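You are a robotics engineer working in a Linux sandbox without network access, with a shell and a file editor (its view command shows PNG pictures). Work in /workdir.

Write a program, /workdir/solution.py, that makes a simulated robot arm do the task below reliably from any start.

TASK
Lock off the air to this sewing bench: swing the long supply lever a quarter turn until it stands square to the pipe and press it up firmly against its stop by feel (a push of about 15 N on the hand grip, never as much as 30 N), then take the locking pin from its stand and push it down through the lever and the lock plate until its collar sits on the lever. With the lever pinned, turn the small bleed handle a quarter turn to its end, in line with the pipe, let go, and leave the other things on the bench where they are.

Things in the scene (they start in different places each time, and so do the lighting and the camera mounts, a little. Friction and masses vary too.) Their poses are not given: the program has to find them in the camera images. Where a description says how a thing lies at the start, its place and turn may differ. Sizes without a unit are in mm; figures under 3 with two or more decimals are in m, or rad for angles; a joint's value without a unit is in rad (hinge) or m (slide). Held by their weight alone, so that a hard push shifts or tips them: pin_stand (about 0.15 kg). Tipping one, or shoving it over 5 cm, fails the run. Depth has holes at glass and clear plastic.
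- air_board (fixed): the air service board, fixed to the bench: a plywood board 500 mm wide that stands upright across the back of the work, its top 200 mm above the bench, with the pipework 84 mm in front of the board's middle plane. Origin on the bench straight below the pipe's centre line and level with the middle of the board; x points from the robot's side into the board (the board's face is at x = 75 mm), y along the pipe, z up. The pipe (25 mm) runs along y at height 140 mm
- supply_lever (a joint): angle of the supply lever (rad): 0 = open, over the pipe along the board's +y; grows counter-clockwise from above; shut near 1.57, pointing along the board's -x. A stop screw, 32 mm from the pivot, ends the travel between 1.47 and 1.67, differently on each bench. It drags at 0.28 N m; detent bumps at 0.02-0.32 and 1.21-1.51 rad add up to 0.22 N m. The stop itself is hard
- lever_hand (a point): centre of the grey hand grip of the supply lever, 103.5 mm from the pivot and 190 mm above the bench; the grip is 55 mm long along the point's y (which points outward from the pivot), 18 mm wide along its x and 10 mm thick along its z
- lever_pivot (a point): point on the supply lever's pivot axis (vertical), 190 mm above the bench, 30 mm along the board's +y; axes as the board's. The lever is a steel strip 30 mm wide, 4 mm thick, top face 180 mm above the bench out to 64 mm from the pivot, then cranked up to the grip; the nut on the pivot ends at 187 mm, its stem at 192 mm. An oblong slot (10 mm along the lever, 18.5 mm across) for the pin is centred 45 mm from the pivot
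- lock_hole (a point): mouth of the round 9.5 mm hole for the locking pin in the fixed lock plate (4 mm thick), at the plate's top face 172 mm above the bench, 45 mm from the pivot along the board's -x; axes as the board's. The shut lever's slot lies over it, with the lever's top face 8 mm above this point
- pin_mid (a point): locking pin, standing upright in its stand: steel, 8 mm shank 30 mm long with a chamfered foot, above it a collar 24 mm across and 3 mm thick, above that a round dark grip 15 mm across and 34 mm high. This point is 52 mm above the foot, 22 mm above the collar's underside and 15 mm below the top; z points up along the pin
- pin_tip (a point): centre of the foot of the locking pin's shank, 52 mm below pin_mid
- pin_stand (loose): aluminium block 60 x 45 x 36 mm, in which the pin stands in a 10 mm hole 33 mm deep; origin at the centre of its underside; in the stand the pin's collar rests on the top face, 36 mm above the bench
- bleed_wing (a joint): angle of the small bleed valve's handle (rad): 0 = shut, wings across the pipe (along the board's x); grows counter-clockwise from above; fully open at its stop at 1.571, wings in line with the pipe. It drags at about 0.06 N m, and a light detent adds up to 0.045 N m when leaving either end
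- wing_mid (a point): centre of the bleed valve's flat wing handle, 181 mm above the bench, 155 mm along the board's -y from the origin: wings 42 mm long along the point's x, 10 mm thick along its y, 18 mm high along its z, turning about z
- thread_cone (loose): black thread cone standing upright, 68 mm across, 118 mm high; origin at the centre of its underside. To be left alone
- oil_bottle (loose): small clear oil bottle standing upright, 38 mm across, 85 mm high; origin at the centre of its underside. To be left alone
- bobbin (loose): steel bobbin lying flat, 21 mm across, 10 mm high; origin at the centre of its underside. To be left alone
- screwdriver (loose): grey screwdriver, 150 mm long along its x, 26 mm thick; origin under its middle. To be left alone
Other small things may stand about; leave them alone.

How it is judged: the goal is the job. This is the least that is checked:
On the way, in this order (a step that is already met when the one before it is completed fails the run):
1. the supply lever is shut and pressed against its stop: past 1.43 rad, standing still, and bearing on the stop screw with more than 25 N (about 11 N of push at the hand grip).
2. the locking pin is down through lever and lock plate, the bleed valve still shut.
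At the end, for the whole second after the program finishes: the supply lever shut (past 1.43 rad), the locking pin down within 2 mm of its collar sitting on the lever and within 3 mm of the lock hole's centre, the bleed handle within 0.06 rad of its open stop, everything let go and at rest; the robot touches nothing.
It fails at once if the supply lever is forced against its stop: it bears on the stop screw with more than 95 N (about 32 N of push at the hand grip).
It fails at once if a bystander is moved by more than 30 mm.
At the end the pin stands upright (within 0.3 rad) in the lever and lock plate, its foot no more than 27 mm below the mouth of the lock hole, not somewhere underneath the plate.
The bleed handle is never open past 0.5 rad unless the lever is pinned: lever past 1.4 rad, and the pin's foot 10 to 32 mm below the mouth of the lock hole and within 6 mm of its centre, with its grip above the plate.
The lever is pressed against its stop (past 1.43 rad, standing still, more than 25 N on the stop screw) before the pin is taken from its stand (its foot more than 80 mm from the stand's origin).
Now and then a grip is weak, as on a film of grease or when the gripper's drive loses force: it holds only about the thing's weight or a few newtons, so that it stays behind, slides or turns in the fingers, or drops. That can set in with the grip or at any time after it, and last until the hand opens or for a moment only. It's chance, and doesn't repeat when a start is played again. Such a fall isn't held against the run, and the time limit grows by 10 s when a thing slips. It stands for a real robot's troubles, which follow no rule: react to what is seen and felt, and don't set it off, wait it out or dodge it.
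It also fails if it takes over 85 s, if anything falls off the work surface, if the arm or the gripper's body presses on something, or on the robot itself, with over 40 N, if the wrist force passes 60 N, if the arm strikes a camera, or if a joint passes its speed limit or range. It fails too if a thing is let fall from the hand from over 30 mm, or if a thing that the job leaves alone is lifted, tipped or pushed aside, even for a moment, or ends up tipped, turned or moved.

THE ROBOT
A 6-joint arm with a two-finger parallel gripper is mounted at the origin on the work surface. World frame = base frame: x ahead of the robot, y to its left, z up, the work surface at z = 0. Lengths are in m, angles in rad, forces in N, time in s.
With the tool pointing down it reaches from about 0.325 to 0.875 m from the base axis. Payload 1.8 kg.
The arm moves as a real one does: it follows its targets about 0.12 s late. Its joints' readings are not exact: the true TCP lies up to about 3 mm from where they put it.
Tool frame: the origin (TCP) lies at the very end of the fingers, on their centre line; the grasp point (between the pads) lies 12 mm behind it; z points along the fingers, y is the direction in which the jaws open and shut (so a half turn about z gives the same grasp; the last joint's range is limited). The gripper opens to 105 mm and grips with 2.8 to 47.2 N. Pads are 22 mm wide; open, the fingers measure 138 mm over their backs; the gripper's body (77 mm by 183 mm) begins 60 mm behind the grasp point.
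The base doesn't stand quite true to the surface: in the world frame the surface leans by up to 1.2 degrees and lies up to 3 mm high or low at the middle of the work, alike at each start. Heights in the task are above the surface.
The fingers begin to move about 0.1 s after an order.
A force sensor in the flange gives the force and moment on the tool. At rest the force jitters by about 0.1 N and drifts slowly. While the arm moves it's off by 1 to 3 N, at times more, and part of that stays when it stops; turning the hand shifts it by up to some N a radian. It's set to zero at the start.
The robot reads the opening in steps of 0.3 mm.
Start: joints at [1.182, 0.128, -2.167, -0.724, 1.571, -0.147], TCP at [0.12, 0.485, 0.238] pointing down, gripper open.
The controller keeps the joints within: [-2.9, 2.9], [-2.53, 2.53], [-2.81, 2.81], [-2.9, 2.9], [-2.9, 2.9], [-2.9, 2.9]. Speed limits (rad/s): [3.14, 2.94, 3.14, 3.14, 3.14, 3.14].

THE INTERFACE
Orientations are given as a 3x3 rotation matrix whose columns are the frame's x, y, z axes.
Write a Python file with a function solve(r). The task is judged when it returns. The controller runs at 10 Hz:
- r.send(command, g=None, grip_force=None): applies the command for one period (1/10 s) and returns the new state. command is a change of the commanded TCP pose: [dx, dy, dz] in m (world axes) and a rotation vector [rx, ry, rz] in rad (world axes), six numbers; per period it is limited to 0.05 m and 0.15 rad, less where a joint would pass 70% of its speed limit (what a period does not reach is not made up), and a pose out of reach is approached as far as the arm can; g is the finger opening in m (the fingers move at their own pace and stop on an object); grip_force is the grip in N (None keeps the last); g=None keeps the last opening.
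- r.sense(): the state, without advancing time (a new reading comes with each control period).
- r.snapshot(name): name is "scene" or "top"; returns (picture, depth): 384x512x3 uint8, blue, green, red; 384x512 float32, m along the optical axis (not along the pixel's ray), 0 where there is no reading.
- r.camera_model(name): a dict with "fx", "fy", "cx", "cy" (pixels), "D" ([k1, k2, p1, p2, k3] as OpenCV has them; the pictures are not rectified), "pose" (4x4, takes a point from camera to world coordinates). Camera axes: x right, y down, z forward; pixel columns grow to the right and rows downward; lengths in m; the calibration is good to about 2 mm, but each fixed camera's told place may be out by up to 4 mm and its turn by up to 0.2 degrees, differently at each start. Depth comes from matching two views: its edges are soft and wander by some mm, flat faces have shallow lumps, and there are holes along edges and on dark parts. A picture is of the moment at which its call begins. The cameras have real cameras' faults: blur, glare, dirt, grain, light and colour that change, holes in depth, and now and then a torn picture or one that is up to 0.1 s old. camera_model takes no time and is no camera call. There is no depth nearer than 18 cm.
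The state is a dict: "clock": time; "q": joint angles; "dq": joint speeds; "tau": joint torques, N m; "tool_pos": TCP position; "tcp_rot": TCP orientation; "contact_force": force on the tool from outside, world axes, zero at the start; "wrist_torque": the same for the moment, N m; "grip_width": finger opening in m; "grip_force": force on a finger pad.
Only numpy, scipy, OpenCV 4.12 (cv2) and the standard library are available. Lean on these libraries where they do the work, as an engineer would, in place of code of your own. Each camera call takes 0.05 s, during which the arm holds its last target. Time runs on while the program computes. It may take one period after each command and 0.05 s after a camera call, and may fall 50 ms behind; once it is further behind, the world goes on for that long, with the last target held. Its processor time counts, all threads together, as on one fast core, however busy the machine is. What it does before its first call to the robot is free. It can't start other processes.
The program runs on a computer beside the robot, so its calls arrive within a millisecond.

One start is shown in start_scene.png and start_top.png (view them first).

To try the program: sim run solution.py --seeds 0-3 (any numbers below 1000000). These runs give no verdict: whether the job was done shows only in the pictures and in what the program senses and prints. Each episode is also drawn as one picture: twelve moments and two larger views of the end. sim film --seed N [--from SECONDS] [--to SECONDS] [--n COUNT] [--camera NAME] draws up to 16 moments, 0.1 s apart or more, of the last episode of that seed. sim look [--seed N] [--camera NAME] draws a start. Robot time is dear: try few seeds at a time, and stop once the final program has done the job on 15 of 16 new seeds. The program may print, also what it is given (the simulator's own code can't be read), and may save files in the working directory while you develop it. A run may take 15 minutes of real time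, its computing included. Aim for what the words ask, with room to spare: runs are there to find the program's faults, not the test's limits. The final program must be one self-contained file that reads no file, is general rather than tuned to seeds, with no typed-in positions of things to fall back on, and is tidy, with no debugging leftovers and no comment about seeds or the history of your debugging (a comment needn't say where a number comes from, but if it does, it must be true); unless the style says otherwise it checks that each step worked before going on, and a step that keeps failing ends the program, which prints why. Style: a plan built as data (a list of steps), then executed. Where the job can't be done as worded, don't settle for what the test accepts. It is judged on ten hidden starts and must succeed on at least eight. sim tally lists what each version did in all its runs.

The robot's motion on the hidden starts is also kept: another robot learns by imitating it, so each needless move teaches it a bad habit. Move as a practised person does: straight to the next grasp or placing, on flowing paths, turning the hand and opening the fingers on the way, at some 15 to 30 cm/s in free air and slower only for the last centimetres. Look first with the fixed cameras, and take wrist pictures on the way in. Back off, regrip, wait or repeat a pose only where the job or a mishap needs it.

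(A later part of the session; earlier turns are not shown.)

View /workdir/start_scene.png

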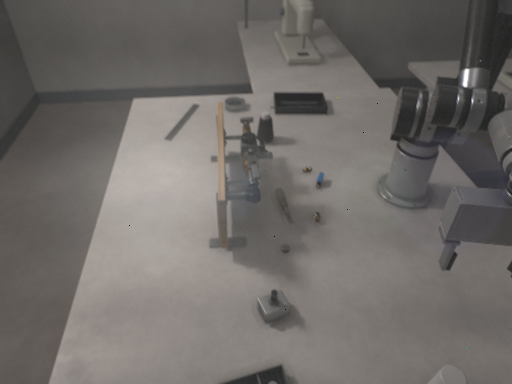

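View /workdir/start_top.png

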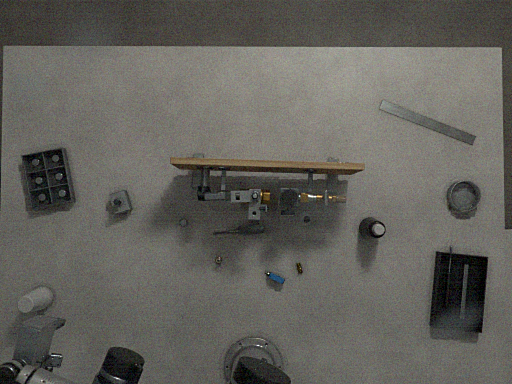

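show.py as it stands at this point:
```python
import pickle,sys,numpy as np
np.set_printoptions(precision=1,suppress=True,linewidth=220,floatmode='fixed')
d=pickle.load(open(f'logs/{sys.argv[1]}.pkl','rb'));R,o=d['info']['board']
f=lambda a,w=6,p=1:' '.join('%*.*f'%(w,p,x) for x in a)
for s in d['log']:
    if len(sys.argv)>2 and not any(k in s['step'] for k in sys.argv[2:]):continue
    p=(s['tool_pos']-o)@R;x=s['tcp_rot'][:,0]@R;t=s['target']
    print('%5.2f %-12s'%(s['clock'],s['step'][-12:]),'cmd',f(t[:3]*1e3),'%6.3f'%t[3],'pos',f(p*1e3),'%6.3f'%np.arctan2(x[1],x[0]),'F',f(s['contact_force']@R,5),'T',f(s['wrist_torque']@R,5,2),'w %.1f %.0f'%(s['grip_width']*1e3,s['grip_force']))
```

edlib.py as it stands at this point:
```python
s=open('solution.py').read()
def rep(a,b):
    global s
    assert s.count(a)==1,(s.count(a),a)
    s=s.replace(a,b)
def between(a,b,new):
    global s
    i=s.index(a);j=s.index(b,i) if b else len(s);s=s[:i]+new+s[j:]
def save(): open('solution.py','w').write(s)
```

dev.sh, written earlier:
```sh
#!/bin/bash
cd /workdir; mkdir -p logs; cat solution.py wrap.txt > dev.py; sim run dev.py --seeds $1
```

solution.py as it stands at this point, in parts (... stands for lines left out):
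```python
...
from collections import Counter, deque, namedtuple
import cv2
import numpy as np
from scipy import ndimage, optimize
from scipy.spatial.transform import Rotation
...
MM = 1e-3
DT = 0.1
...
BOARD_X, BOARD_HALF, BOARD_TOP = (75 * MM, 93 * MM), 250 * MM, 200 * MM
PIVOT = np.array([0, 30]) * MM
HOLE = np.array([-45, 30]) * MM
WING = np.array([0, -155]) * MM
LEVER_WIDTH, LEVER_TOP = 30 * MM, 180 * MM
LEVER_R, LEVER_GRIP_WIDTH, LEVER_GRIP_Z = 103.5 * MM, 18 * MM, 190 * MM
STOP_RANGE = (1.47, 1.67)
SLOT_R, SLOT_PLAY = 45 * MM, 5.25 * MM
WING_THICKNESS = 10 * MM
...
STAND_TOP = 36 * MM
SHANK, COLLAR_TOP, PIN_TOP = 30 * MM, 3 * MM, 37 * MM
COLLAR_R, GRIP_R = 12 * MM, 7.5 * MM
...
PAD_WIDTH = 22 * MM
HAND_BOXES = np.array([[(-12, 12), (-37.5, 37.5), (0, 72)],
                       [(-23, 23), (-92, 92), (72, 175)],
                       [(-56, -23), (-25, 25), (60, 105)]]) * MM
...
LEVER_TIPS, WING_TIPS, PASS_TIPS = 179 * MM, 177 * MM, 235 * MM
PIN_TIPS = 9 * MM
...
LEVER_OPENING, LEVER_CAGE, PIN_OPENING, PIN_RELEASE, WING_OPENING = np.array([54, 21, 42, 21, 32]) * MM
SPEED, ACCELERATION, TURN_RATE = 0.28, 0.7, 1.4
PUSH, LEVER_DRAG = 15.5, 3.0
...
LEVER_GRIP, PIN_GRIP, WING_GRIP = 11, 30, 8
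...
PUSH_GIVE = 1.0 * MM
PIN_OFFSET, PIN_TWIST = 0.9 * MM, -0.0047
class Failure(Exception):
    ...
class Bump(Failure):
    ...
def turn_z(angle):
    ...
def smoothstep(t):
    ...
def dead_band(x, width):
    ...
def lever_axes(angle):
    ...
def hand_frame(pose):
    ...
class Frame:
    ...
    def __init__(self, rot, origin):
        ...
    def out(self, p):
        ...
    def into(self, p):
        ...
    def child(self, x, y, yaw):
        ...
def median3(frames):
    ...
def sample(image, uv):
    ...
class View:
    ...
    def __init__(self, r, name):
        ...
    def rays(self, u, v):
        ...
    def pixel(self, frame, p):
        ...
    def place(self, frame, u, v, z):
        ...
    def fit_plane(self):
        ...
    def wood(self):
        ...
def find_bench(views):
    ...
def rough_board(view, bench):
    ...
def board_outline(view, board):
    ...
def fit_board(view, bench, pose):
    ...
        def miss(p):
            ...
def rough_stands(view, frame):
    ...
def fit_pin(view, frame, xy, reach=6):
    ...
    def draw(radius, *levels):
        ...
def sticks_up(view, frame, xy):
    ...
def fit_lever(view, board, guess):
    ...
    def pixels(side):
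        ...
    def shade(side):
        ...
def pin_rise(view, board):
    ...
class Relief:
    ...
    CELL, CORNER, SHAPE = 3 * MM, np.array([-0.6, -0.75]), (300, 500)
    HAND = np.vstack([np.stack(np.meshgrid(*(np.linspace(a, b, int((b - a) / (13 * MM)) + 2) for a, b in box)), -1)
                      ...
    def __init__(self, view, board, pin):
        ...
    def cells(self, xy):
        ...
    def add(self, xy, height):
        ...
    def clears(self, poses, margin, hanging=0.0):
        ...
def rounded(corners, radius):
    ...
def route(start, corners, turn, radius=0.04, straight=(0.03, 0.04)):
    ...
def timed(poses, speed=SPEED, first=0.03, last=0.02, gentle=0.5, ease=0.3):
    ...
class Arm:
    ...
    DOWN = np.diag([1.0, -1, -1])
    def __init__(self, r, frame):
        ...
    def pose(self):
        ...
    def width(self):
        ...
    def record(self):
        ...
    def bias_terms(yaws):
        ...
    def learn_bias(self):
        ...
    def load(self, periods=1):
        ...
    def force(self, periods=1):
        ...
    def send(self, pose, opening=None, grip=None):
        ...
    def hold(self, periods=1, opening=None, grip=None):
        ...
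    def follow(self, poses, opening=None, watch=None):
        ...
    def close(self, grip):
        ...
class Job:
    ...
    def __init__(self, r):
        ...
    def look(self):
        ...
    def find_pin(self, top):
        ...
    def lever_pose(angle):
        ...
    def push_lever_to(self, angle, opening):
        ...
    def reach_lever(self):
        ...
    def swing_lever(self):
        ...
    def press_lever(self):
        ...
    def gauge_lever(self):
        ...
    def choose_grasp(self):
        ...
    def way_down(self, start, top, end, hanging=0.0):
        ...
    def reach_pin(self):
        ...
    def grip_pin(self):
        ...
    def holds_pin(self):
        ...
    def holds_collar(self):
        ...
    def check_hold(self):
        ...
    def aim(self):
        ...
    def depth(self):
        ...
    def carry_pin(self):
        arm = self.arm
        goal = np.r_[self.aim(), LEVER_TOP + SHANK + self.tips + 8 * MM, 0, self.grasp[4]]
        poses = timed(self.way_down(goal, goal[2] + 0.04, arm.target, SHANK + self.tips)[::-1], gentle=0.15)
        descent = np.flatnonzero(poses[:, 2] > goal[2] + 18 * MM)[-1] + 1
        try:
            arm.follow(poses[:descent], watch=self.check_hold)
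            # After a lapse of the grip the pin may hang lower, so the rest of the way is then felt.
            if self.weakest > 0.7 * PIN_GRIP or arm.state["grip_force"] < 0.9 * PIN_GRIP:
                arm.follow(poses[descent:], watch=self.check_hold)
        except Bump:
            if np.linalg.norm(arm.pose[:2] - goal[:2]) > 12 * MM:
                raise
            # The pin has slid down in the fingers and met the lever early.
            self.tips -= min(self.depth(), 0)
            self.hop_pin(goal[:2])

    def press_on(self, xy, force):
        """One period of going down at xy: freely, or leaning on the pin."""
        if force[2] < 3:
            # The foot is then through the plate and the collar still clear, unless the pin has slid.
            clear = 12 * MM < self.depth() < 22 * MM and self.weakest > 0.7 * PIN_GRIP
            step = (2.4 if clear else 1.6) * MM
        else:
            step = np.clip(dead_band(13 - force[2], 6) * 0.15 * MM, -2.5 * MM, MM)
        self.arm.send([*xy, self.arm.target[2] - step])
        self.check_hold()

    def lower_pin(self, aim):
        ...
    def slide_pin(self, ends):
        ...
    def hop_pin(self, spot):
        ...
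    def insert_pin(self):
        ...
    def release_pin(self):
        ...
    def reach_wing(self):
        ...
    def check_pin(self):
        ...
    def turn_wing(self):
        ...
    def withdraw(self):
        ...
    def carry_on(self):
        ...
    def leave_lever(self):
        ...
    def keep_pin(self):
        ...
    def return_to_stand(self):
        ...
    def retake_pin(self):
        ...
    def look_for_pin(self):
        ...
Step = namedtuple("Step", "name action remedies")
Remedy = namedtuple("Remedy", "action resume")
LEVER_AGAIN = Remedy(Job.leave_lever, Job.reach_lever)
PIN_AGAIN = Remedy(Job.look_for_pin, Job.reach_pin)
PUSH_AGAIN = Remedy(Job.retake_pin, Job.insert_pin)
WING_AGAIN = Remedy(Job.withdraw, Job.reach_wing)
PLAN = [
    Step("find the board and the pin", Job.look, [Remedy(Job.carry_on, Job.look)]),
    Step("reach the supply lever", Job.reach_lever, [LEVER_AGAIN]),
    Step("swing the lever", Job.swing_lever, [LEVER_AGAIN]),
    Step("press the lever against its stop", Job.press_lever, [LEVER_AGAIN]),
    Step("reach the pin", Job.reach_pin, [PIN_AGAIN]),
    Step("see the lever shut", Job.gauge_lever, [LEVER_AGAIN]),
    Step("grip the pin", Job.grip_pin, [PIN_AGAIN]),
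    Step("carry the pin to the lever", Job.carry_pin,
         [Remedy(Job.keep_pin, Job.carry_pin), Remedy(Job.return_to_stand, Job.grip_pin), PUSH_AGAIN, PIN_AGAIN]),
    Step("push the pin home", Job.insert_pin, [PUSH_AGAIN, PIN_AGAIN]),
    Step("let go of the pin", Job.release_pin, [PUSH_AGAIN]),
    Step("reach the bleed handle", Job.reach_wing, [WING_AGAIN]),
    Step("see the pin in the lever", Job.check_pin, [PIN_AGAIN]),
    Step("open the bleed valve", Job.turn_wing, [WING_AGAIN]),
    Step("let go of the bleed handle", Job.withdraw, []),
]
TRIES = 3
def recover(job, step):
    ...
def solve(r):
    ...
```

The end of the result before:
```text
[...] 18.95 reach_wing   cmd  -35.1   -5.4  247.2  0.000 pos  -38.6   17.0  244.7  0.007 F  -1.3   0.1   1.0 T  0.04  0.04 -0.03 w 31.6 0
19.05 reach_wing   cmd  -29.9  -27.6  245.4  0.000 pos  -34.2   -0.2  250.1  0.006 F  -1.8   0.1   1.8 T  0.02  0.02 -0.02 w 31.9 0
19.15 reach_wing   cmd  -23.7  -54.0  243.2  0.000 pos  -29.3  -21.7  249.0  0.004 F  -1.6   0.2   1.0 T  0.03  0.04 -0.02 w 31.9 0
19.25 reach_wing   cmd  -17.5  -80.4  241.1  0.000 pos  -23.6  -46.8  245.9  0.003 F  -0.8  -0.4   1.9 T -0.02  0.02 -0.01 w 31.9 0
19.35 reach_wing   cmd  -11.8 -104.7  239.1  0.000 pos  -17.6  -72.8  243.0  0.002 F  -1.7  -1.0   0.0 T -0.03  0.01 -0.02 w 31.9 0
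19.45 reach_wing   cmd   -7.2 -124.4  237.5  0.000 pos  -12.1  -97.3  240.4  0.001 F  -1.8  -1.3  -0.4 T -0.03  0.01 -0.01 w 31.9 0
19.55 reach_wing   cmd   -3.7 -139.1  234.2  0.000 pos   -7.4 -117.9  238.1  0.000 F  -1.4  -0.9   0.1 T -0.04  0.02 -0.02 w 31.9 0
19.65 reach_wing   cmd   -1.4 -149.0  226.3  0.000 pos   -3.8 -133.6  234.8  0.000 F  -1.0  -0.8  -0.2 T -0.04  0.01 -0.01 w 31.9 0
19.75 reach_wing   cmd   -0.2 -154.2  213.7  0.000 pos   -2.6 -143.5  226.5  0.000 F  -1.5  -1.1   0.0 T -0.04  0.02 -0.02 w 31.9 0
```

```bash
cd /workdir && awk 'length>120{print FILENAME": "FNR}' solution.py; sim run solution.py --seeds 510-517 | grep -v -e printed -e drawn; sim tally | tail -1
```

```text
seed 510: ran (23.7 s)
  peaks (forces smoothed over 0.04 s; joint_speed as a share of its limit): {'wrist_N': 16.35, 'joint_speed': 0.47}
    Lever pressed with 14.2 N at about 1.64 rad.
    The air is locked off and the bleed valve is open.
seed 511: ran (22.5 s)
  peaks (forces smoothed over 0.04 s; joint_speed as a share of its limit): {'wrist_N': 17.14, 'joint_speed': 0.47}
    Lever pressed with 15.8 N at about 1.52 rad.
    The air is locked off and the bleed valve is open.
seed 512: ran (23.2 s)
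  peaks (forces smoothed over 0.04 s; joint_speed as a share of its limit): {'wrist_N': 20.84, 'joint_speed': 0.47}
    Lever pressed with 15.5 N at about 1.58 rad.
    The air is locked off and the bleed valve is open.
seed 513: ran (23.1 s)
  peaks (forces smoothed over 0.04 s; joint_speed as a share of its limit): {'wrist_N': 24.0, 'joint_speed': 0.47}
    Lever pressed with 14.6 N at about 1.52 rad.
    The air is locked off and the bleed valve is open.
seed 514: ran (21.1 s)
  peaks (forces smoothed over 0.04 s; joint_speed as a share of its limit): {'wrist_N': 21.55, 'joint_speed': 0.46}
    Lever pressed with 14.4 N at about 1.49 rad.
    The air is locked off and the bleed valve is open.
seed 515: ran (23.7 s)
  peaks (forces smoothed over 0.04 s; joint_speed as a share of its limit): {'wrist_N': 22.76, 'joint_speed': 0.46}
    Lever pressed with 15.8 N at about 1.47 rad.
    Could not carry the pin to the lever: the hand ran into something.
    The air is locked off and the bleed valve is open.
seed 516: ran (23.4 s)
  peaks (forces smoothed over 0.04 s; joint_speed as a share of its limit): {'wrist_N': 23.93, 'joint_speed': 0.47}
    Lever pressed with 15.6 N at about 1.60 rad.
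    The air is locked off and the bleed valve is open.
seed 517: ran (22.2 s)
  peaks (forces smoothed over 0.04 s; joint_speed as a share of its limit): {'wrist_N': 16.73, 'joint_speed': 0.47}
    Lever pressed with 14.4 N at about 1.53 rad.
    The air is locked off and the bleed valve is open.
8 run
version 29, solution.py as it stands: 8 runs, on seeds 510-517; peak wrist force 24 N, highest fall 7 mm, largest shift of a thing to be left alone 2 mm
```

```bash
cd /workdir && sim film --seed 515 --from 9.5 --to 14 --n 16 --camera scene; ./dev.sh 515 | tee o.txt | grep -v printed; python3 show.py $(awk '/LOG/{print $2}' o.txt) grip_pin carry keep | cut -c1-150 | head -50; ls -t pics | head -3
```

```text
picture: /workdir/pics/part_3_515.png
seed 515: ran (22.7 s)
  peaks (forces smoothed over 0.04 s; joint_speed as a share of its limit): {'wrist_N': 34.63, 'joint_speed': 0.46}
    Lever pressed with 17.0 N at about 1.47 rad.
    Could not carry the pin to the lever: the hand ran into something.
    The air is locked off and the bleed valve is open.
    LOG f225
seed 515 drawn, picture: /workdir/pics/film_102_515.png
1 run
 9.75 grip_pin     cmd -118.9  353.6   45.0  0.000 pos -118.0  349.8   46.7 -0.002 F  -1.5   1.5  -0.5 T  0.03  0.04 -0.02 w 42.1 0
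 9.85 grip_pin     cmd -118.9  353.6   45.0  0.000 pos -118.3  352.6   47.0 -0.001 F  -2.1   1.9  -0.3 T  0.05  0.05 -0.02 w 42.1 0
 9.95 grip_pin     cmd -118.9  353.6   45.0  0.000 pos -117.8  354.3   47.4  0.001 F  -2.4   1.6   0.0 T  0.04  0.07 -0.01 w 30.1 0
10.05 grip_pin     cmd -118.9  353.6   45.0  0.000 pos -117.5  354.4   47.5  0.000 F  -2.2   1.0   0.1 T  0.02  0.07 -0.01 w 14.3 30
10.15 carry_pin    cmd -118.9  353.6   49.2  0.000 pos -117.5  354.4   47.4  0.000 F  -3.4   0.3  16.7 T -0.12  0.36 -0.02 w 14.3 30
10.25 carry_pin    cmd -117.5  354.4   47.3  0.000 pos -118.0  354.3   47.4  0.000 F  -1.0   2.1   5.7 T  0.12 -0.12 -0.01 w 14.3 30
10.35 keep_pin     cmd -117.5  354.4   47.3  0.000 pos -117.5  354.4   47.4 -0.000 F  -3.5   0.9   5.6 T -0.02  0.29 -0.02 w 14.3 30
10.45 keep_pin     cmd -117.5  354.4   47.3  0.000 pos -117.1  354.5   47.4 -0.000 F  -3.4   1.1   5.7 T -0.02  0.28 -0.02 w 14.3 30
10.55 carry_pin    cmd -117.5  354.4   51.4  0.000 pos -117.2  354.5   47.4 -0.000 F  -2.5   1.5   9.2 T  0.08  0.04 -0.01 w 14.3 30
10.65 carry_pin    cmd -117.5  354.4   56.8  0.000 pos -118.5  354.1   48.0 -0.000 F  -2.1   1.5  -1.7 T  0.05  0.02 -0.02 w 14.3 30
10.75 carry_pin    cmd -117.5  354.4   63.7  0.000 pos -117.9  354.3   53.7 -0.000 F  -2.6   2.2  -0.6 T  0.04  0.06 -0.02 w 14.3 30
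10.85 carry_pin    cmd -117.5  354.4   72.0  0.000 pos -116.5  355.2   62.5  0.001 F  -1.8   0.9  -0.1 T  0.02  0.08 -0.02 w 14.3 30
10.95 carry_pin    cmd -117.5  354.4   82.5  0.000 pos -116.1  355.4   71.4  0.001 F  -1.7   1.6  -1.9 T  0.03  0.07 -0.02 w 14.3 30
11.05 carry_pin    cmd -117.4  353.7   98.5  0.000 pos -117.1  355.1   80.9  0.001 F  -1.7   1.1  -2.6 T  0.04  0.03 -0.02 w 14.3 30
11.15 carry_pin    cmd -116.3  349.2  116.0  0.000 pos -119.3  354.1   94.0  0.001 F  -2.5   2.7  -2.2 T  0.05  0.05 -0.02 w 14.3 30
11.25 carry_pin    cmd -114.4  341.0  130.4  0.000 pos -119.4  352.8  111.6  0.007 F  -2.9   2.8  -0.7 T  0.09  0.07 -0.02 w 14.3 30
11.35 carry_pin    cmd -111.5  328.2  143.4  0.000 pos -117.2  346.5  128.3  0.010 F  -1.9   2.6  -0.8 T  0.08  0.05 -0.02 w 14.3 30
11.45 carry_pin    cmd -107.6  311.4  154.5  0.000 pos -114.4  334.8  141.8  0.011 F  -1.9   1.9  -0.7 T  0.07  0.07 -0.01 w 14.3 30
11.55 carry_pin    cmd -102.6  289.6  168.3  0.000 pos -110.7  318.6  153.1  0.012 F  -2.9   1.7  -1.6 T  0.10  0.05 -0.03 w 14.3 30
11.65 carry_pin    cmd  -97.4  267.2  182.5  0.000 pos -106.1  298.2  165.3  0.012 F  -1.1   2.2  -2.6 T  0.06  0.04 -0.02 w 14.3 30
11.75 carry_pin    cmd  -92.2  244.7  196.8  0.000 pos -100.5  276.0  179.6  0.011 F  -2.8   1.9  -0.8 T  0.07  0.05 -0.03 w 14.3 30
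11.85 carry_pin    cmd  -87.0  222.2  211.0  0.000 pos  -94.8  253.4  194.2  0.011 F  -2.4   2.2  -1.3 T  0.06  0.06 -0.02 w 14.3 30
11.95 carry_pin    cmd  -81.8  199.8  225.2  0.000 pos  -89.3  231.1  208.6  0.011 F  -2.1   1.4  -1.4 T  0.05  0.06 -0.02 w 14.3 30
12.05 carry_pin    cmd  -76.6  177.3  239.5  0.000 pos  -83.9  208.8  222.8  0.010 F  -2.4   0.9  -1.3 T  0.06  0.04 -0.02 w 14.3 30
12.15 carry_pin    cmd  -71.8  156.5  252.4  0.000 pos  -78.5  186.6  237.0  0.010 F  -3.4   2.5  -1.1 T  0.05  0.05 -0.03 w 14.3 30
12.25 carry_pin    cmd  -67.2  136.7  261.5  0.000 pos  -73.3  165.5  250.2  0.010 F  -3.4   3.0  -0.6 T  0.06  0.06 -0.03 w 14.3 30
12.35 carry_pin    cmd  -62.2  115.0  267.3  0.000 pos  -68.3  145.3  260.4  0.010 F  -2.2   2.5  -1.0 T  0.05  0.05 -0.01 w 14.3 30
12.45 carry_pin    cmd  -57.0   92.5  269.4  0.000 pos  -63.2  124.1  267.9  0.010 F  -1.1   4.0  -0.4 T  0.06  0.06 -0.03 w 14.3 30
12.55 carry_pin    cmd  -52.4   72.7  269.4  0.000 pos  -57.7  102.3  273.6  0.009 F  -1.9   2.2  -0.1 T  0.06  0.06 -0.03 w 14.3 30
12.65 carry_pin    cmd  -48.8   57.2  267.3  0.000 pos  -53.2   82.3  274.0  0.008 F  -2.9   2.2  -1.4 T  0.03  0.06 -0.02 w 14.3 30
12.75 carry_pin    cmd  -46.2   45.9  261.6  0.000 pos  -51.0   66.6  270.0  0.008 F  -3.1   1.8  -1.3 T  0.05  0.09 -0.02 w 14.3 30
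12.85 carry_pin    cmd  -44.5   38.5  252.3  0.000 pos  -47.5   53.4  264.5  0.006 F  -2.5   1.9  -1.5 T  0.02  0.05 -0.02 w 14.3 30
12.95 carry_pin    cmd  -43.7   35.2  242.9  0.000 pos  -43.4   42.9  257.5  0.003 F  -1.8   1.3  -0.8 T  0.01  0.06 -0.01 w 14.3 30
13.05 carry_pin    cmd  -43.5   34.1  235.7  0.000 pos  -40.2   37.2  250.2  0.003 F  -2.6   1.3  -0.3 T  0.02  0.04 -0.02 w 14.3 30
13.15 carry_pin    cmd  -43.4   33.9  231.4  0.000 pos  -40.2   35.6  242.0  0.003 F  -3.0   2.2  -0.9 T  0.05  0.06 -0.02 w 14.3 30
13.25 carry_pin    cmd  -43.4   33.9  229.4  0.000 pos  -41.2   35.2  235.6  0.003 F  -2.5   2.0  -0.8 T  0.06  0.07 -0.02 w 14.3 30
film_102_515.png
part_3_515.png
film_101_517.png
```

```bash
cd /workdir && python3 show.py f225 swing press_lever | cut -c1-150 | tail -32; python3 show.py f225 insert release turn_wing withdraw | cut -c1-150 | tail -52
```

```text
 3.80 ush_lever_to cmd  -54.4  118.1  179.0 -1.018 pos  -41.0  126.0  177.8 -1.153 F   1.4   9.5  -2.9 T  0.78 -0.33 -0.02 w 21.7 2
 3.90 ush_lever_to cmd  -64.3  111.1  179.0 -0.900 pos  -51.8  120.6  177.9 -1.036 F   0.8   9.2  -3.5 T  0.89 -0.26 -0.03 w 21.2 2
 4.00 ush_lever_to cmd  -73.3  103.0  179.0 -0.783 pos  -61.9  114.0  178.0 -0.918 F   0.8  10.8  -1.6 T  0.94 -0.12 -0.03 w 21.2 2
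 4.10 ush_lever_to cmd  -81.4   93.9  179.0 -0.666 pos  -71.1  106.1  178.0 -0.801 F  -0.4   8.6  -0.6 T  0.96 -0.03 -0.02 w 21.2 2
 4.20 ush_lever_to cmd  -88.2   84.1  179.0 -0.550 pos  -79.4   97.3  178.0 -0.684 F  -1.5   9.6  -1.5 T  0.98  0.11 -0.02 w 21.2 2
 4.30 ush_lever_to cmd  -93.3   74.9  179.0 -0.448 pos  -86.4   87.7  178.0 -0.570 F  -3.4   8.1  -0.7 T  0.92  0.22 -0.02 w 21.2 2
 4.40 ush_lever_to cmd  -96.7   66.8  179.0 -0.363 pos  -91.9   78.4  177.9 -0.469 F  -4.5   9.0  -1.7 T  0.89  0.34 -0.02 w 21.2 2
 4.50 ush_lever_to cmd  -99.0   60.1  179.0 -0.295 pos  -95.8   70.0  177.9 -0.382 F  -2.6   6.7  -0.9 T  0.82  0.31 -0.02 w 21.2 2
 4.60 ush_lever_to cmd -100.4   55.0  179.0 -0.244 pos  -98.3   63.1  177.9 -0.312 F  -3.2   7.1  -1.0 T  0.86  0.24 -0.02 w 21.2 2
 4.70 ush_lever_to cmd -101.2   51.5  179.0 -0.210 pos  -99.8   57.7  177.9 -0.258 F  -3.2   5.6  -0.0 T  0.84  0.28 -0.00 w 21.2 2
 4.80 ush_lever_to cmd -101.6   49.6  179.0 -0.191 pos -100.8   53.8  178.0 -0.221 F  -1.2   6.2  -1.9 T  0.68 -0.09  0.00 w 21.2 2
 4.90 ush_lever_to cmd -101.8   48.4  179.0 -0.179 pos -101.3   51.4  178.1 -0.198 F   0.8   5.4  -2.8 T  0.55 -0.43 -0.02 w 20.9 2
 5.00 ush_lever_to cmd -102.0   47.3  179.0 -0.168 pos -101.7   49.8  178.2 -0.182 F  -0.3   4.2  -3.2 T  0.45 -0.16 -0.00 w 20.9 1
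 5.10 ush_lever_to cmd -102.2   46.1  179.0 -0.156 pos -101.9   48.4  178.9 -0.170 F  -1.2   5.6  -2.9 T  0.54 -0.01  0.00 w 20.9 1
 5.20 ush_lever_to cmd -102.4   44.9  179.0 -0.144 pos -102.1   47.0  179.4 -0.158 F  -0.5   5.3  -3.5 T  0.47 -0.10 -0.00 w 20.9 1
 5.30 ush_lever_to cmd -102.6   43.7  179.0 -0.133 pos -102.4   45.8  179.5 -0.146 F  -0.8   5.1  -4.2 T  0.45 -0.23 -0.02 w 20.9 1
 5.40 ush_lever_to cmd -102.7   42.5  179.0 -0.121 pos -102.7   44.6  179.5 -0.135 F   0.1   4.4  -1.8 T  0.37 -0.28 -0.02 w 20.9 1
 5.50 ush_lever_to cmd -102.9   41.3  179.0 -0.110 pos -103.0   43.4  179.5 -0.123 F  -0.0   5.3  -0.7 T  0.47 -0.37 -0.03 w 20.9 1
 5.60 ush_lever_to cmd -103.0   40.1  179.0 -0.098 pos -103.3   42.3  179.6 -0.111 F  -0.6   4.8  -1.9 T  0.44 -0.34 -0.02 w 20.9 1
 5.70 ush_lever_to cmd -103.1   38.9  179.0 -0.086 pos -103.5   41.3  179.6 -0.100 F   0.2   5.6  -0.7 T  0.50 -0.44 -0.03 w 20.9 1
 5.80 ush_lever_to cmd -103.2   37.8  179.0 -0.075 pos -103.8   40.2  179.6 -0.088 F   0.8   5.4  -0.4 T  0.53 -0.45 -0.02 w 20.9 1
 5.90 ush_lever_to cmd -103.3   36.6  179.0 -0.064 pos -104.1   39.2  179.6 -0.077 F   1.8   5.8  -1.2 T  0.71 -0.67 -0.02 w 20.9 2
 6.00 ush_lever_to cmd -103.4   35.5  179.0 -0.053 pos -104.1   38.8  179.6 -0.065 F   5.2   8.6  -2.7 T  1.19 -1.30 -0.06 w 21.2 3
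 6.10 ush_lever_to cmd -103.4   34.7  179.0 -0.045 pos -104.0   38.5  179.7 -0.055 F   3.8  12.3  -3.9 T  1.91 -1.06 -0.12 w 21.2 5
 6.20 ush_lever_to cmd -103.4   34.2  179.0 -0.041 pos -104.0   38.3  179.7 -0.046 F   5.0  14.8  -4.7 T  2.42 -1.20 -0.16 w 21.2 7
 6.30 ush_lever_to cmd -103.4   34.0  179.0 -0.039 pos -103.9   38.2  179.7 -0.041 F   5.3  16.2  -5.6 T  2.69 -1.28 -0.19 w 21.2 8
 6.40 ush_lever_to cmd -103.4   33.9  179.0 -0.038 pos -103.9   38.2  179.7 -0.038 F   5.6  17.0  -5.8 T  2.82 -1.32 -0.19 w 21.2 8
 6.50 ush_lever_to cmd -103.4   33.9  179.0 -0.038 pos -103.9   38.1  179.7 -0.036 F   5.5  17.2  -6.1 T  2.85 -1.35 -0.19 w 21.2 8
 6.60 ush_lever_to cmd -103.4   33.9  179.0 -0.038 pos -103.9   38.2  179.7 -0.036 F   5.8  17.1  -6.0 T  2.86 -1.35 -0.20 w 21.2 8
 6.70 ush_lever_to cmd -103.4   33.9  179.0 -0.038 pos -103.9   38.1  179.7 -0.036 F   6.1  17.5  -6.2 T  2.86 -1.35 -0.20 w 21.2 8
 6.80 press_lever  cmd -103.4   33.9  179.0 -0.038 pos -103.9   38.1  179.7 -0.036 F   5.4  17.5  -6.1 T  2.85 -1.36 -0.19 w 21.2 8
 6.90 press_lever  cmd -103.4   33.9  179.0 -0.038 pos -104.1   35.8  180.3 -0.037 F  -1.9   0.6  -0.9 T  0.03  0.05 -0.01 w 32.9 0
13.95 pin/press_on cmd  -43.5   33.9  218.2  0.000 pos  -43.3   33.7  221.0  0.000 F  -2.3   2.0  -1.0 T  0.06  0.06 -0.02 w 14.3 30
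14.05 pin/press_on cmd  -43.5   33.9  216.6  0.000 pos  -43.3   33.8  219.3  0.000 F  -2.2   2.4  -1.0 T  0.06  0.06 -0.02 w 14.3 30
14.15 pin/press_on cmd  -43.5   33.9  215.0  0.000 pos  -43.3   33.8  217.8  0.000 F  -1.9   2.0  -0.4 T  0.06  0.05 -0.02 w 14.3 30
14.25 pin/press_on cmd  -43.5   33.9  213.4  0.000 pos  -43.3   33.8  216.2  0.000 F  -2.6   1.8  -0.1 T  0.06  0.07 -0.02 w 14.3 30
14.35 pin/press_on cmd  -43.5   33.9  211.8  0.000 pos  -43.3   33.8  214.5 -0.000 F  -2.4   2.4  -1.3 T  0.06  0.05 -0.02 w 14.3 30
14.45 pin/press_on cmd  -43.5   33.9  210.2  0.000 pos  -43.3   33.8  212.9 -0.001 F  -2.1   2.2   0.0 T  0.06  0.06 -0.02 w 14.3 30
14.55 pin/press_on cmd  -43.5   33.9  208.6  0.000 pos  -43.3   33.8  211.3 -0.001 F  -2.8   2.4  -0.5 T  0.07  0.07 -0.02 w 14.3 30
14.65 pin/press_on cmd  -43.5   33.9  207.0  0.000 pos  -43.3   33.8  209.7 -0.001 F  -1.9   1.8  -0.1 T  0.05  0.06 -0.02 w 14.3 30
14.75 pin/press_on cmd  -43.5   33.9  205.4  0.000 pos  -43.3   33.9  208.1 -0.001 F  -1.4   1.9  -1.0 T  0.05  0.04 -0.02 w 14.3 30
14.85 pin/press_on cmd  -43.5   33.9  203.0  0.000 pos  -43.3   33.9  206.5 -0.001 F  -1.7   1.5  -0.4 T  0.03  0.04 -0.01 w 14.3 30
14.95 pin/press_on cmd  -43.5   33.9  200.6  0.000 pos  -43.3   33.9  204.4 -0.001 F  -1.8   2.0  -0.2 T  0.05  0.05 -0.02 w 14.3 30
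15.05 pin/press_on cmd  -43.5   33.9  198.2  0.000 pos  -43.3   33.9  201.8 -0.001 F  -2.0   1.7  -0.9 T  0.05  0.05 -0.01 w 14.3 30
15.15 pin/press_on cmd  -43.5   33.9  195.8  0.000 pos  -43.4   33.9  199.3 -0.001 F  -2.1   2.0  -0.8 T  0.04  0.05 -0.01 w 14.3 30
15.25 pin/press_on cmd  -43.5   33.8  194.2  0.000 pos  -43.4   34.0  197.0 -0.001 F  -1.8   2.0  -1.5 T  0.05  0.04 -0.02 w 14.3 30
15.35 pin/press_on cmd  -43.5   33.8  192.6  0.000 pos  -43.4   34.0  195.1 -0.001 F  -1.5   1.5  -0.9 T  0.05  0.04 -0.02 w 14.3 30
15.45 pin/press_on cmd  -43.5   33.8  191.0  0.000 pos  -43.3   33.9  193.7 -0.001 F  -1.5   2.0  -1.0 T  0.05  0.04 -0.02 w 14.3 30
15.55 pin/press_on cmd  -43.5   33.8  189.4  0.000 pos  -43.2   33.9  192.2 -0.001 F  -1.8   1.2  -0.5 T  0.04  0.06 -0.02 w 14.3 30
15.65 pin/press_on cmd  -43.5   33.8  187.8  0.000 pos  -43.3   33.9  190.6 -0.001 F  -2.1   2.1   0.1 T  0.06  0.09 -0.02 w 14.3 30
15.75 pin/press_on cmd  -43.5   33.8  186.2  0.000 pos  -42.3   33.5  190.4 -0.001 F -15.9   7.5  22.6 T  1.29  2.85 -0.04 w 14.3 30
15.85 release_pin  cmd  -42.3   33.5  193.4  0.000 pos  -41.9   33.3  190.4 -0.001 F -20.3   9.6  29.7 T  1.65  3.75 -0.05 w 14.3 30
15.95 release_pin  cmd  -42.3   33.5  193.4  0.000 pos  -44.3   34.4  188.0 -0.001 F  -1.9   2.4  -0.9 T  0.04  0.06 -0.02 w 19.9 0
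18.10 turn_wing    cmd    0.2 -151.1  177.0  0.000 pos    0.9 -151.0  178.7 -0.000 F  -2.0   1.3  -0.0 T  0.02  0.06 -0.01 w 31.9 0
18.20 turn_wing    cmd    0.2 -151.1  177.0  0.000 pos    0.7 -151.1  178.5 -0.001 F  -2.3   1.1  -0.3 T  0.03  0.06 -0.01 w 31.9 0
18.30 turn_wing    cmd    0.2 -151.1  177.0  0.000 pos    0.6 -151.0  178.4 -0.001 F  -2.0   1.3  -0.3 T  0.03  0.06 -0.01 w 20.1 0
18.40 turn_wing    cmd    0.2 -151.1  177.0  0.000 pos    0.7 -150.7  178.4  0.000 F  -1.1  -0.5  -1.8 T -0.40 -0.07 -0.02 w 9.9 8
18.50 turn_wing    cmd    0.2 -151.1  177.0  0.018 pos    0.7 -150.7  178.4  0.003 F  -1.2   0.8   0.3 T -0.17 -0.08 -0.08 w 9.9 8
18.60 turn_wing    cmd    0.2 -151.1  177.0  0.068 pos    0.7 -150.7  178.3  0.022 F  -2.4   2.6   1.2 T  0.23  0.06 -0.09 w 9.9 8
18.70 turn_wing    cmd    0.2 -151.1  177.0  0.146 pos    0.7 -150.6  178.3  0.068 F  -3.5   7.3   3.9 T  1.08  0.36 -0.13 w 9.9 8
18.80 turn_wing    cmd    0.2 -150.9  177.0  0.247 pos    0.8 -150.4  178.3  0.141 F  -6.1  11.8   7.7 T  1.95  0.89 -0.14 w 10.2 8
18.90 turn_wing    cmd    0.2 -150.3  177.2  0.366 pos    0.8 -150.1  178.2  0.237 F  -7.2  13.6  12.9 T  2.48  1.07 -0.13 w 10.2 8
19.00 turn_wing    cmd    0.0 -149.5  177.7  0.500 pos    0.8 -149.8  178.1  0.351 F  -7.5  16.2  16.2 T  2.91  1.22 -0.14 w 10.7 8
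19.10 turn_wing    cmd   -0.2 -148.5  178.2  0.643 pos    0.5 -149.4  177.6  0.481 F  -6.1  16.3  13.9 T  3.00  1.02 -0.15 w 10.7 8
19.20 turn_wing    cmd   -0.3 -147.5  178.6  0.790 pos   -0.1 -148.8  176.9  0.620 F  -6.3  16.0  14.6 T  3.03  1.11 -0.14 w 10.2 8
19.30 turn_wing    cmd   -0.4 -146.5  179.1  0.937 pos   -0.7 -148.4  176.2  0.764 F  -6.9  14.5  13.9 T  2.70  1.32 -0.13 w 9.9 8
19.40 turn_wing    cmd   -0.6 -145.6  179.6  1.080 pos   -1.2 -148.1  176.0  0.908 F  -7.0  12.4  12.3 T  2.34  1.28 -0.11 w 9.9 8
19.50 turn_wing    cmd   -0.8 -144.8  179.9  1.214 pos   -1.7 -147.7  176.1  1.049 F  -0.9   8.3   2.0 T  1.41  0.25 -0.09 w 9.9 8
19.60 turn_wing    cmd   -0.8 -144.4  179.9  1.333 pos   -2.2 -147.4  176.1  1.182 F  -1.3   5.4   0.1 T  0.94  0.25 -0.08 w 9.9 8
19.70 turn_wing    cmd   -0.8 -144.1  179.9  1.434 pos   -2.5 -147.3  176.1  1.302 F  -4.1   4.3   3.4 T  0.80  0.98 -0.10 w 9.9 8
19.80 turn_wing    cmd   -0.9 -144.0  180.0  1.512 pos   -2.8 -147.2  176.1  1.404 F  -6.7   4.9   4.3 T  0.96  1.53 -0.09 w 9.9 8
19.90 turn_wing    cmd   -1.2 -143.8  180.0  1.562 pos   -3.1 -147.1  176.1  1.484 F  -7.9   4.1   3.7 T  0.88  1.63 -0.07 w 9.9 8
20.00 turn_wing    cmd   -1.6 -143.7  180.1  1.585 pos   -3.4 -147.1  176.1  1.538 F  -4.6   0.7  -0.0 T  0.28  1.07 -0.07 w 9.9 8
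20.10 turn_wing    cmd   -1.8 -143.7  180.1  1.605 pos   -3.5 -147.0  176.1  1.570 F  -0.1  -2.1  -4.1 T -0.29  0.38 -0.06 w 9.9 8
20.20 turn_wing    cmd   -1.8 -143.7  180.1  1.625 pos   -3.7 -146.9  176.5  1.593 F   8.6  -5.7 -13.8 T -1.15 -1.21 -0.14 w 10.2 8
20.30 withdraw     cmd   -1.8 -143.7  180.1  1.625 pos   -3.7 -146.8  177.0  1.610 F   8.4  -4.8 -14.4 T -0.85 -1.25 -0.16 w 10.5 8
20.40 withdraw     cmd   -1.8 -143.7  180.1  1.625 pos   -3.2 -146.7  178.4  1.616 F   1.1  -0.8  -0.1 T -0.03 -0.02  0.01 w 22.2 0
20.50 withdraw     cmd   -1.9 -144.0  186.9  1.625 pos   -2.8 -145.0  179.9  1.620 F   1.1   0.0  -1.7 T  0.01 -0.01  0.00 w 30.9 0
20.60 withdraw     cmd   -2.2 -144.7  198.4  1.625 pos   -4.9 -142.3  182.6  1.623 F   1.0   0.7  -2.4 T  0.05  0.01  0.02 w 31.9 0
20.70 withdraw     cmd   -2.6 -145.4  211.3  1.625 pos   -5.0 -142.1  193.2  1.624 F   1.9   0.7  -1.7 T  0.02 -0.02  0.01 w 31.9 0
20.80 withdraw     cmd   -2.8 -146.0  221.4  1.625 pos   -4.2 -142.8  207.1  1.626 F   1.8  -0.5  -0.3 T -0.01 -0.03  0.01 w 31.9 0
20.90 withdraw     cmd   -3.0 -146.4  228.7  1.625 pos   -3.8 -143.0  218.7  1.627 F   1.8  -0.5   0.3 T  0.01 -0.02  0.01 w 31.9 0
21.00 withdraw     cmd   -3.1 -146.6  233.0  1.625 pos   -3.3 -143.5  227.2  1.627 F   1.2  -0.1   0.3 T  0.01 -0.02  0.01 w 31.9 0
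21.10 withdraw     cmd   -3.2 -146.7  235.0  1.625 pos   -2.7 -144.0  232.4  1.628 F   1.6   0.1  -0.1 T  0.00 -0.02  0.02 w 31.9 0
```

```bash
cd /workdir && cat > e19.py <<'EOF'
from edlib import *
rep('''        try:
            arm.follow(poses[:descent], watch=self.check_hold)
''','''        # The hand dips as its joints reverse, and presses the pin on the stand: that is no bump.
        for pose in poses[:2]:
            arm.send(pose)
        try:
            arm.follow(poses[2:descent], watch=self.check_hold)
''')
rep('''            # The foot is then through the plate and the collar still clear, unless the pin has slid.
            clear = 12 * MM < self.depth() < 22 * MM and self.weakest > 0.7 * PIN_GRIP
            step = (2.4 if clear else 1.6) * MM
''','''            # Quicker once the foot is through the plate, unless the pin may have slid; slowest at the collar.
            clear = 12 * MM < self.depth() < 22 * MM and self.weakest > 0.7 * PIN_GRIP
            step = (2.4 if clear else 1.6 if self.depth() < SHANK - 5 * MM else 1.0) * MM
''')
save()
EOF
python3 e19.py; awk 'length>120{print FILENAME": "FNR}' solution.py; sim run solution.py --seeds 600-607 | grep -v -e printed -e drawn; sim tally | tail -1
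```

```text
seed 600: ran (22.1 s)
  peaks (forces smoothed over 0.04 s; joint_speed as a share of its limit): {'wrist_N': 18.44, 'joint_speed': 0.47}
    Lever pressed with 14.7 N at about 1.46 rad.
    The air is locked off and the bleed valve is open.
seed 601: ran (22.9 s)
  peaks (forces smoothed over 0.04 s; joint_speed as a share of its limit): {'wrist_N': 22.1, 'joint_speed': 0.47}
    Lever pressed with 16.3 N at about 1.51 rad.
    The air is locked off and the bleed valve is open.
seed 602: ran (23.2 s)
  peaks (forces smoothed over 0.04 s; joint_speed as a share of its limit): {'wrist_N': 21.52, 'joint_speed': 0.47}
    Lever pressed with 15.7 N at about 1.51 rad.
    The air is locked off and the bleed valve is open.
seed 603: ran (23.0 s)
  peaks (forces smoothed over 0.04 s; joint_speed as a share of its limit): {'wrist_N': 16.64, 'joint_speed': 0.47}
    Lever pressed with 14.2 N at about 1.52 rad.
    The air is locked off and the bleed valve is open.
seed 604: ran (22.3 s)
  peaks (forces smoothed over 0.04 s; joint_speed as a share of its limit): {'wrist_N': 19.54, 'joint_speed': 0.47}
    Lever pressed with 15.1 N at about 1.59 rad.
    The air is locked off and the bleed valve is open.
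seed 605: ran (23.4 s)
  peaks (forces smoothed over 0.04 s; joint_speed as a share of its limit): {'wrist_N': 20.42, 'joint_speed': 0.47}
    Lever pressed with 15.5 N at about 1.59 rad.
    The air is locked off and the bleed valve is open.
seed 606: ran (23.0 s)
  peaks (forces smoothed over 0.04 s; joint_speed as a share of its limit): {'wrist_N': 20.34, 'joint_speed': 0.47}
    Lever pressed with 14.0 N at about 1.63 rad.
    The air is locked off and the bleed valve is open.
seed 607: ran (25.1 s)
  peaks (forces smoothed over 0.04 s; joint_speed as a share of its limit): {'wrist_N': 24.14, 'joint_speed': 0.47}
    Lever pressed with 16.3 N at about 1.59 rad.
    The air is locked off and the bleed valve is open.
8 run
version 31, solution.py as it stands: 8 runs, on seeds 600-607; peak wrist force 24 N, highest fall 0 mm, largest shift of a thing to be left alone 2 mm
```

```bash
cd /workdir && sim run solution.py --seeds 608-615 | grep -v -e printed -e drawn; sim tally | tail -1; python3 - <<'EOF'
import cv2,numpy as np,glob,os
T=[]
for s in range(600,616):
    f=max(glob.glob(f'/workdir/pics/film_*_{s}.png'),key=os.path.getmtime);a=cv2.imread(f)[675:,600:]
    c=cv2.resize(a[110:330,140:380],None,fx=2,fy=2,interpolation=cv2.INTER_CUBIC);c=np.clip(c*(230/np.percentile(c,95)),0,255).astype(np.uint8);cv2.putText(c,str(s),(4,20),0,.7,(0,255,255),2);T.append(c)
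cv2.imwrite('/workdir/pics/z.png',np.vstack([np.hstack(T[i:i+4]) for i in range(0,16,4)]))
EOF
```

View /workdir/pics/z.png

```text
seed 608: ran (24.0 s)
  peaks (forces smoothed over 0.04 s; joint_speed as a share of its limit): {'wrist_N': 23.22, 'joint_speed': 0.46}
    Lever pressed with 14.8 N at about 1.48 rad.
    The air is locked off and the bleed valve is open.
seed 609: ran (23.6 s)
  peaks (forces smoothed over 0.04 s; joint_speed as a share of its limit): {'wrist_N': 19.25, 'joint_speed': 0.47}
    Lever pressed with 14.1 N at about 1.62 rad.
    The air is locked off and the bleed valve is open.
seed 610: ran (23.0 s)
  peaks (forces smoothed over 0.04 s; joint_speed as a share of its limit): {'wrist_N': 19.64, 'joint_speed': 0.47}
    Lever pressed with 15.8 N at about 1.55 rad.
    The air is locked off and the bleed valve is open.
seed 611: ran (22.7 s)
  peaks (forces smoothed over 0.04 s; joint_speed as a share of its limit): {'wrist_N': 23.79, 'joint_speed': 0.47}
    Lever pressed with 16.4 N at about 1.49 rad.
    The air is locked off and the bleed valve is open.
seed 612: ran (24.6 s)
  peaks (forces smoothed over 0.04 s; joint_speed as a share of its limit): {'wrist_N': 16.66, 'joint_speed': 0.47}
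    Lever pressed with 15.4 N at about 1.60 rad.
    The air is locked off and the bleed valve is open.
seed 613: ran (22.8 s)
  peaks (forces smoothed over 0.04 s; joint_speed as a share of its limit): {'wrist_N': 22.44, 'joint_speed': 0.46}
    Lever pressed with 14.8 N at about 1.43 rad.
    The air is locked off and the bleed valve is open.
seed 614: ran (22.9 s)
  peaks (forces smoothed over 0.04 s; joint_speed as a share of its limit): {'wrist_N': 17.86, 'joint_speed': 0.47}
    Lever pressed with 15.1 N at about 1.61 rad.
    The air is locked off and the bleed valve is open.
seed 615: ran (21.5 s)
  peaks (forces smoothed over 0.04 s; joint_speed as a share of its limit): {'wrist_N': 21.34, 'joint_speed': 0.47}
    Lever pressed with 14.1 N at about 1.47 rad.
    The air is locked off and the bleed valve is open.
8 run
version 31, solution.py as it stands: 16 runs, on seeds 600-615; peak wrist force 24 N, highest fall 0 mm, largest shift of a thing to be left alone 3 mm
```

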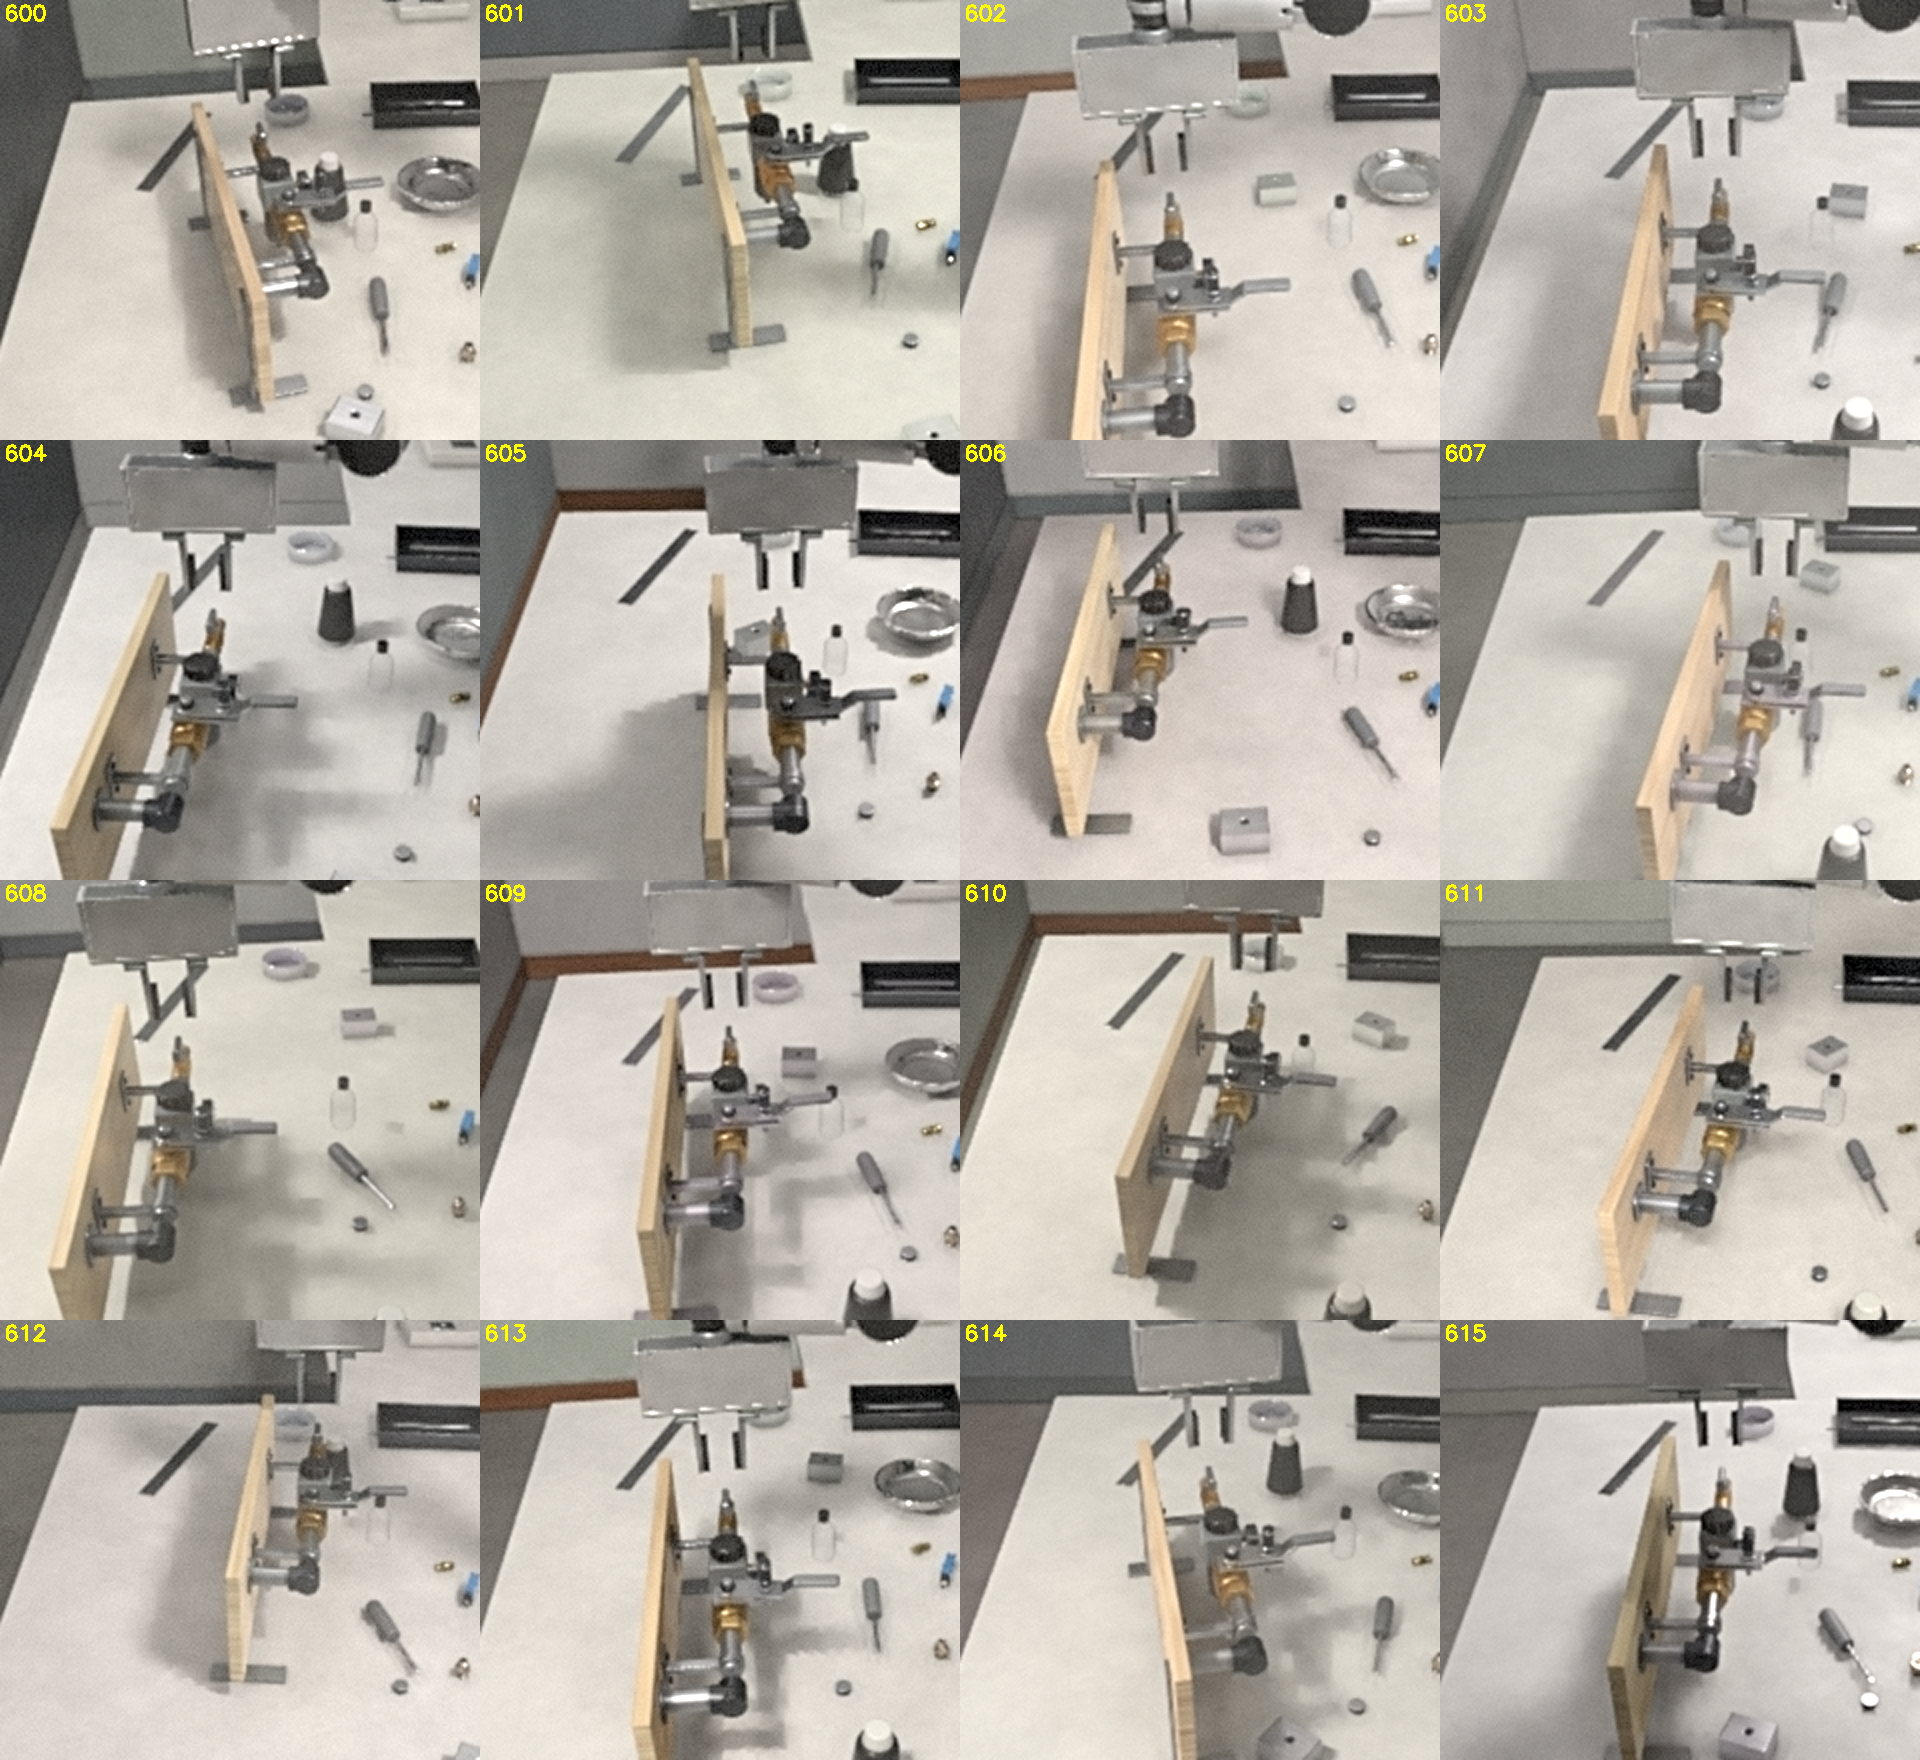

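```bash
cd /workdir && grep -n -i -E "dbg|seed|open\(|pickle|todo" solution.py; grep -n "^import\|^from\|print(" solution.py; wc -l solution.py; sim tally | tail -1
```

```text
10:from collections import Counter, deque, namedtuple
12:import cv2
13:import numpy as np
14:from scipy import ndimage, optimize
15:from scipy.spatial.transform import Rotation
621:        print(f"Lever pressed with {push:.1f} N at about {self.lever_angle:.2f} rad.")
981:            print(f"Could not {step.name}: {why}.")
988:                print(f"Stopped with the job unfinished: {reason}.")
990:    print("The air is locked off and the bleed valve is open.")
990 solution.py
version 31, solution.py as it stands: 16 runs, on seeds 600-615; peak wrist force 24 N, highest fall 0 mm, largest shift of a thing to be left alone 3 mm
```

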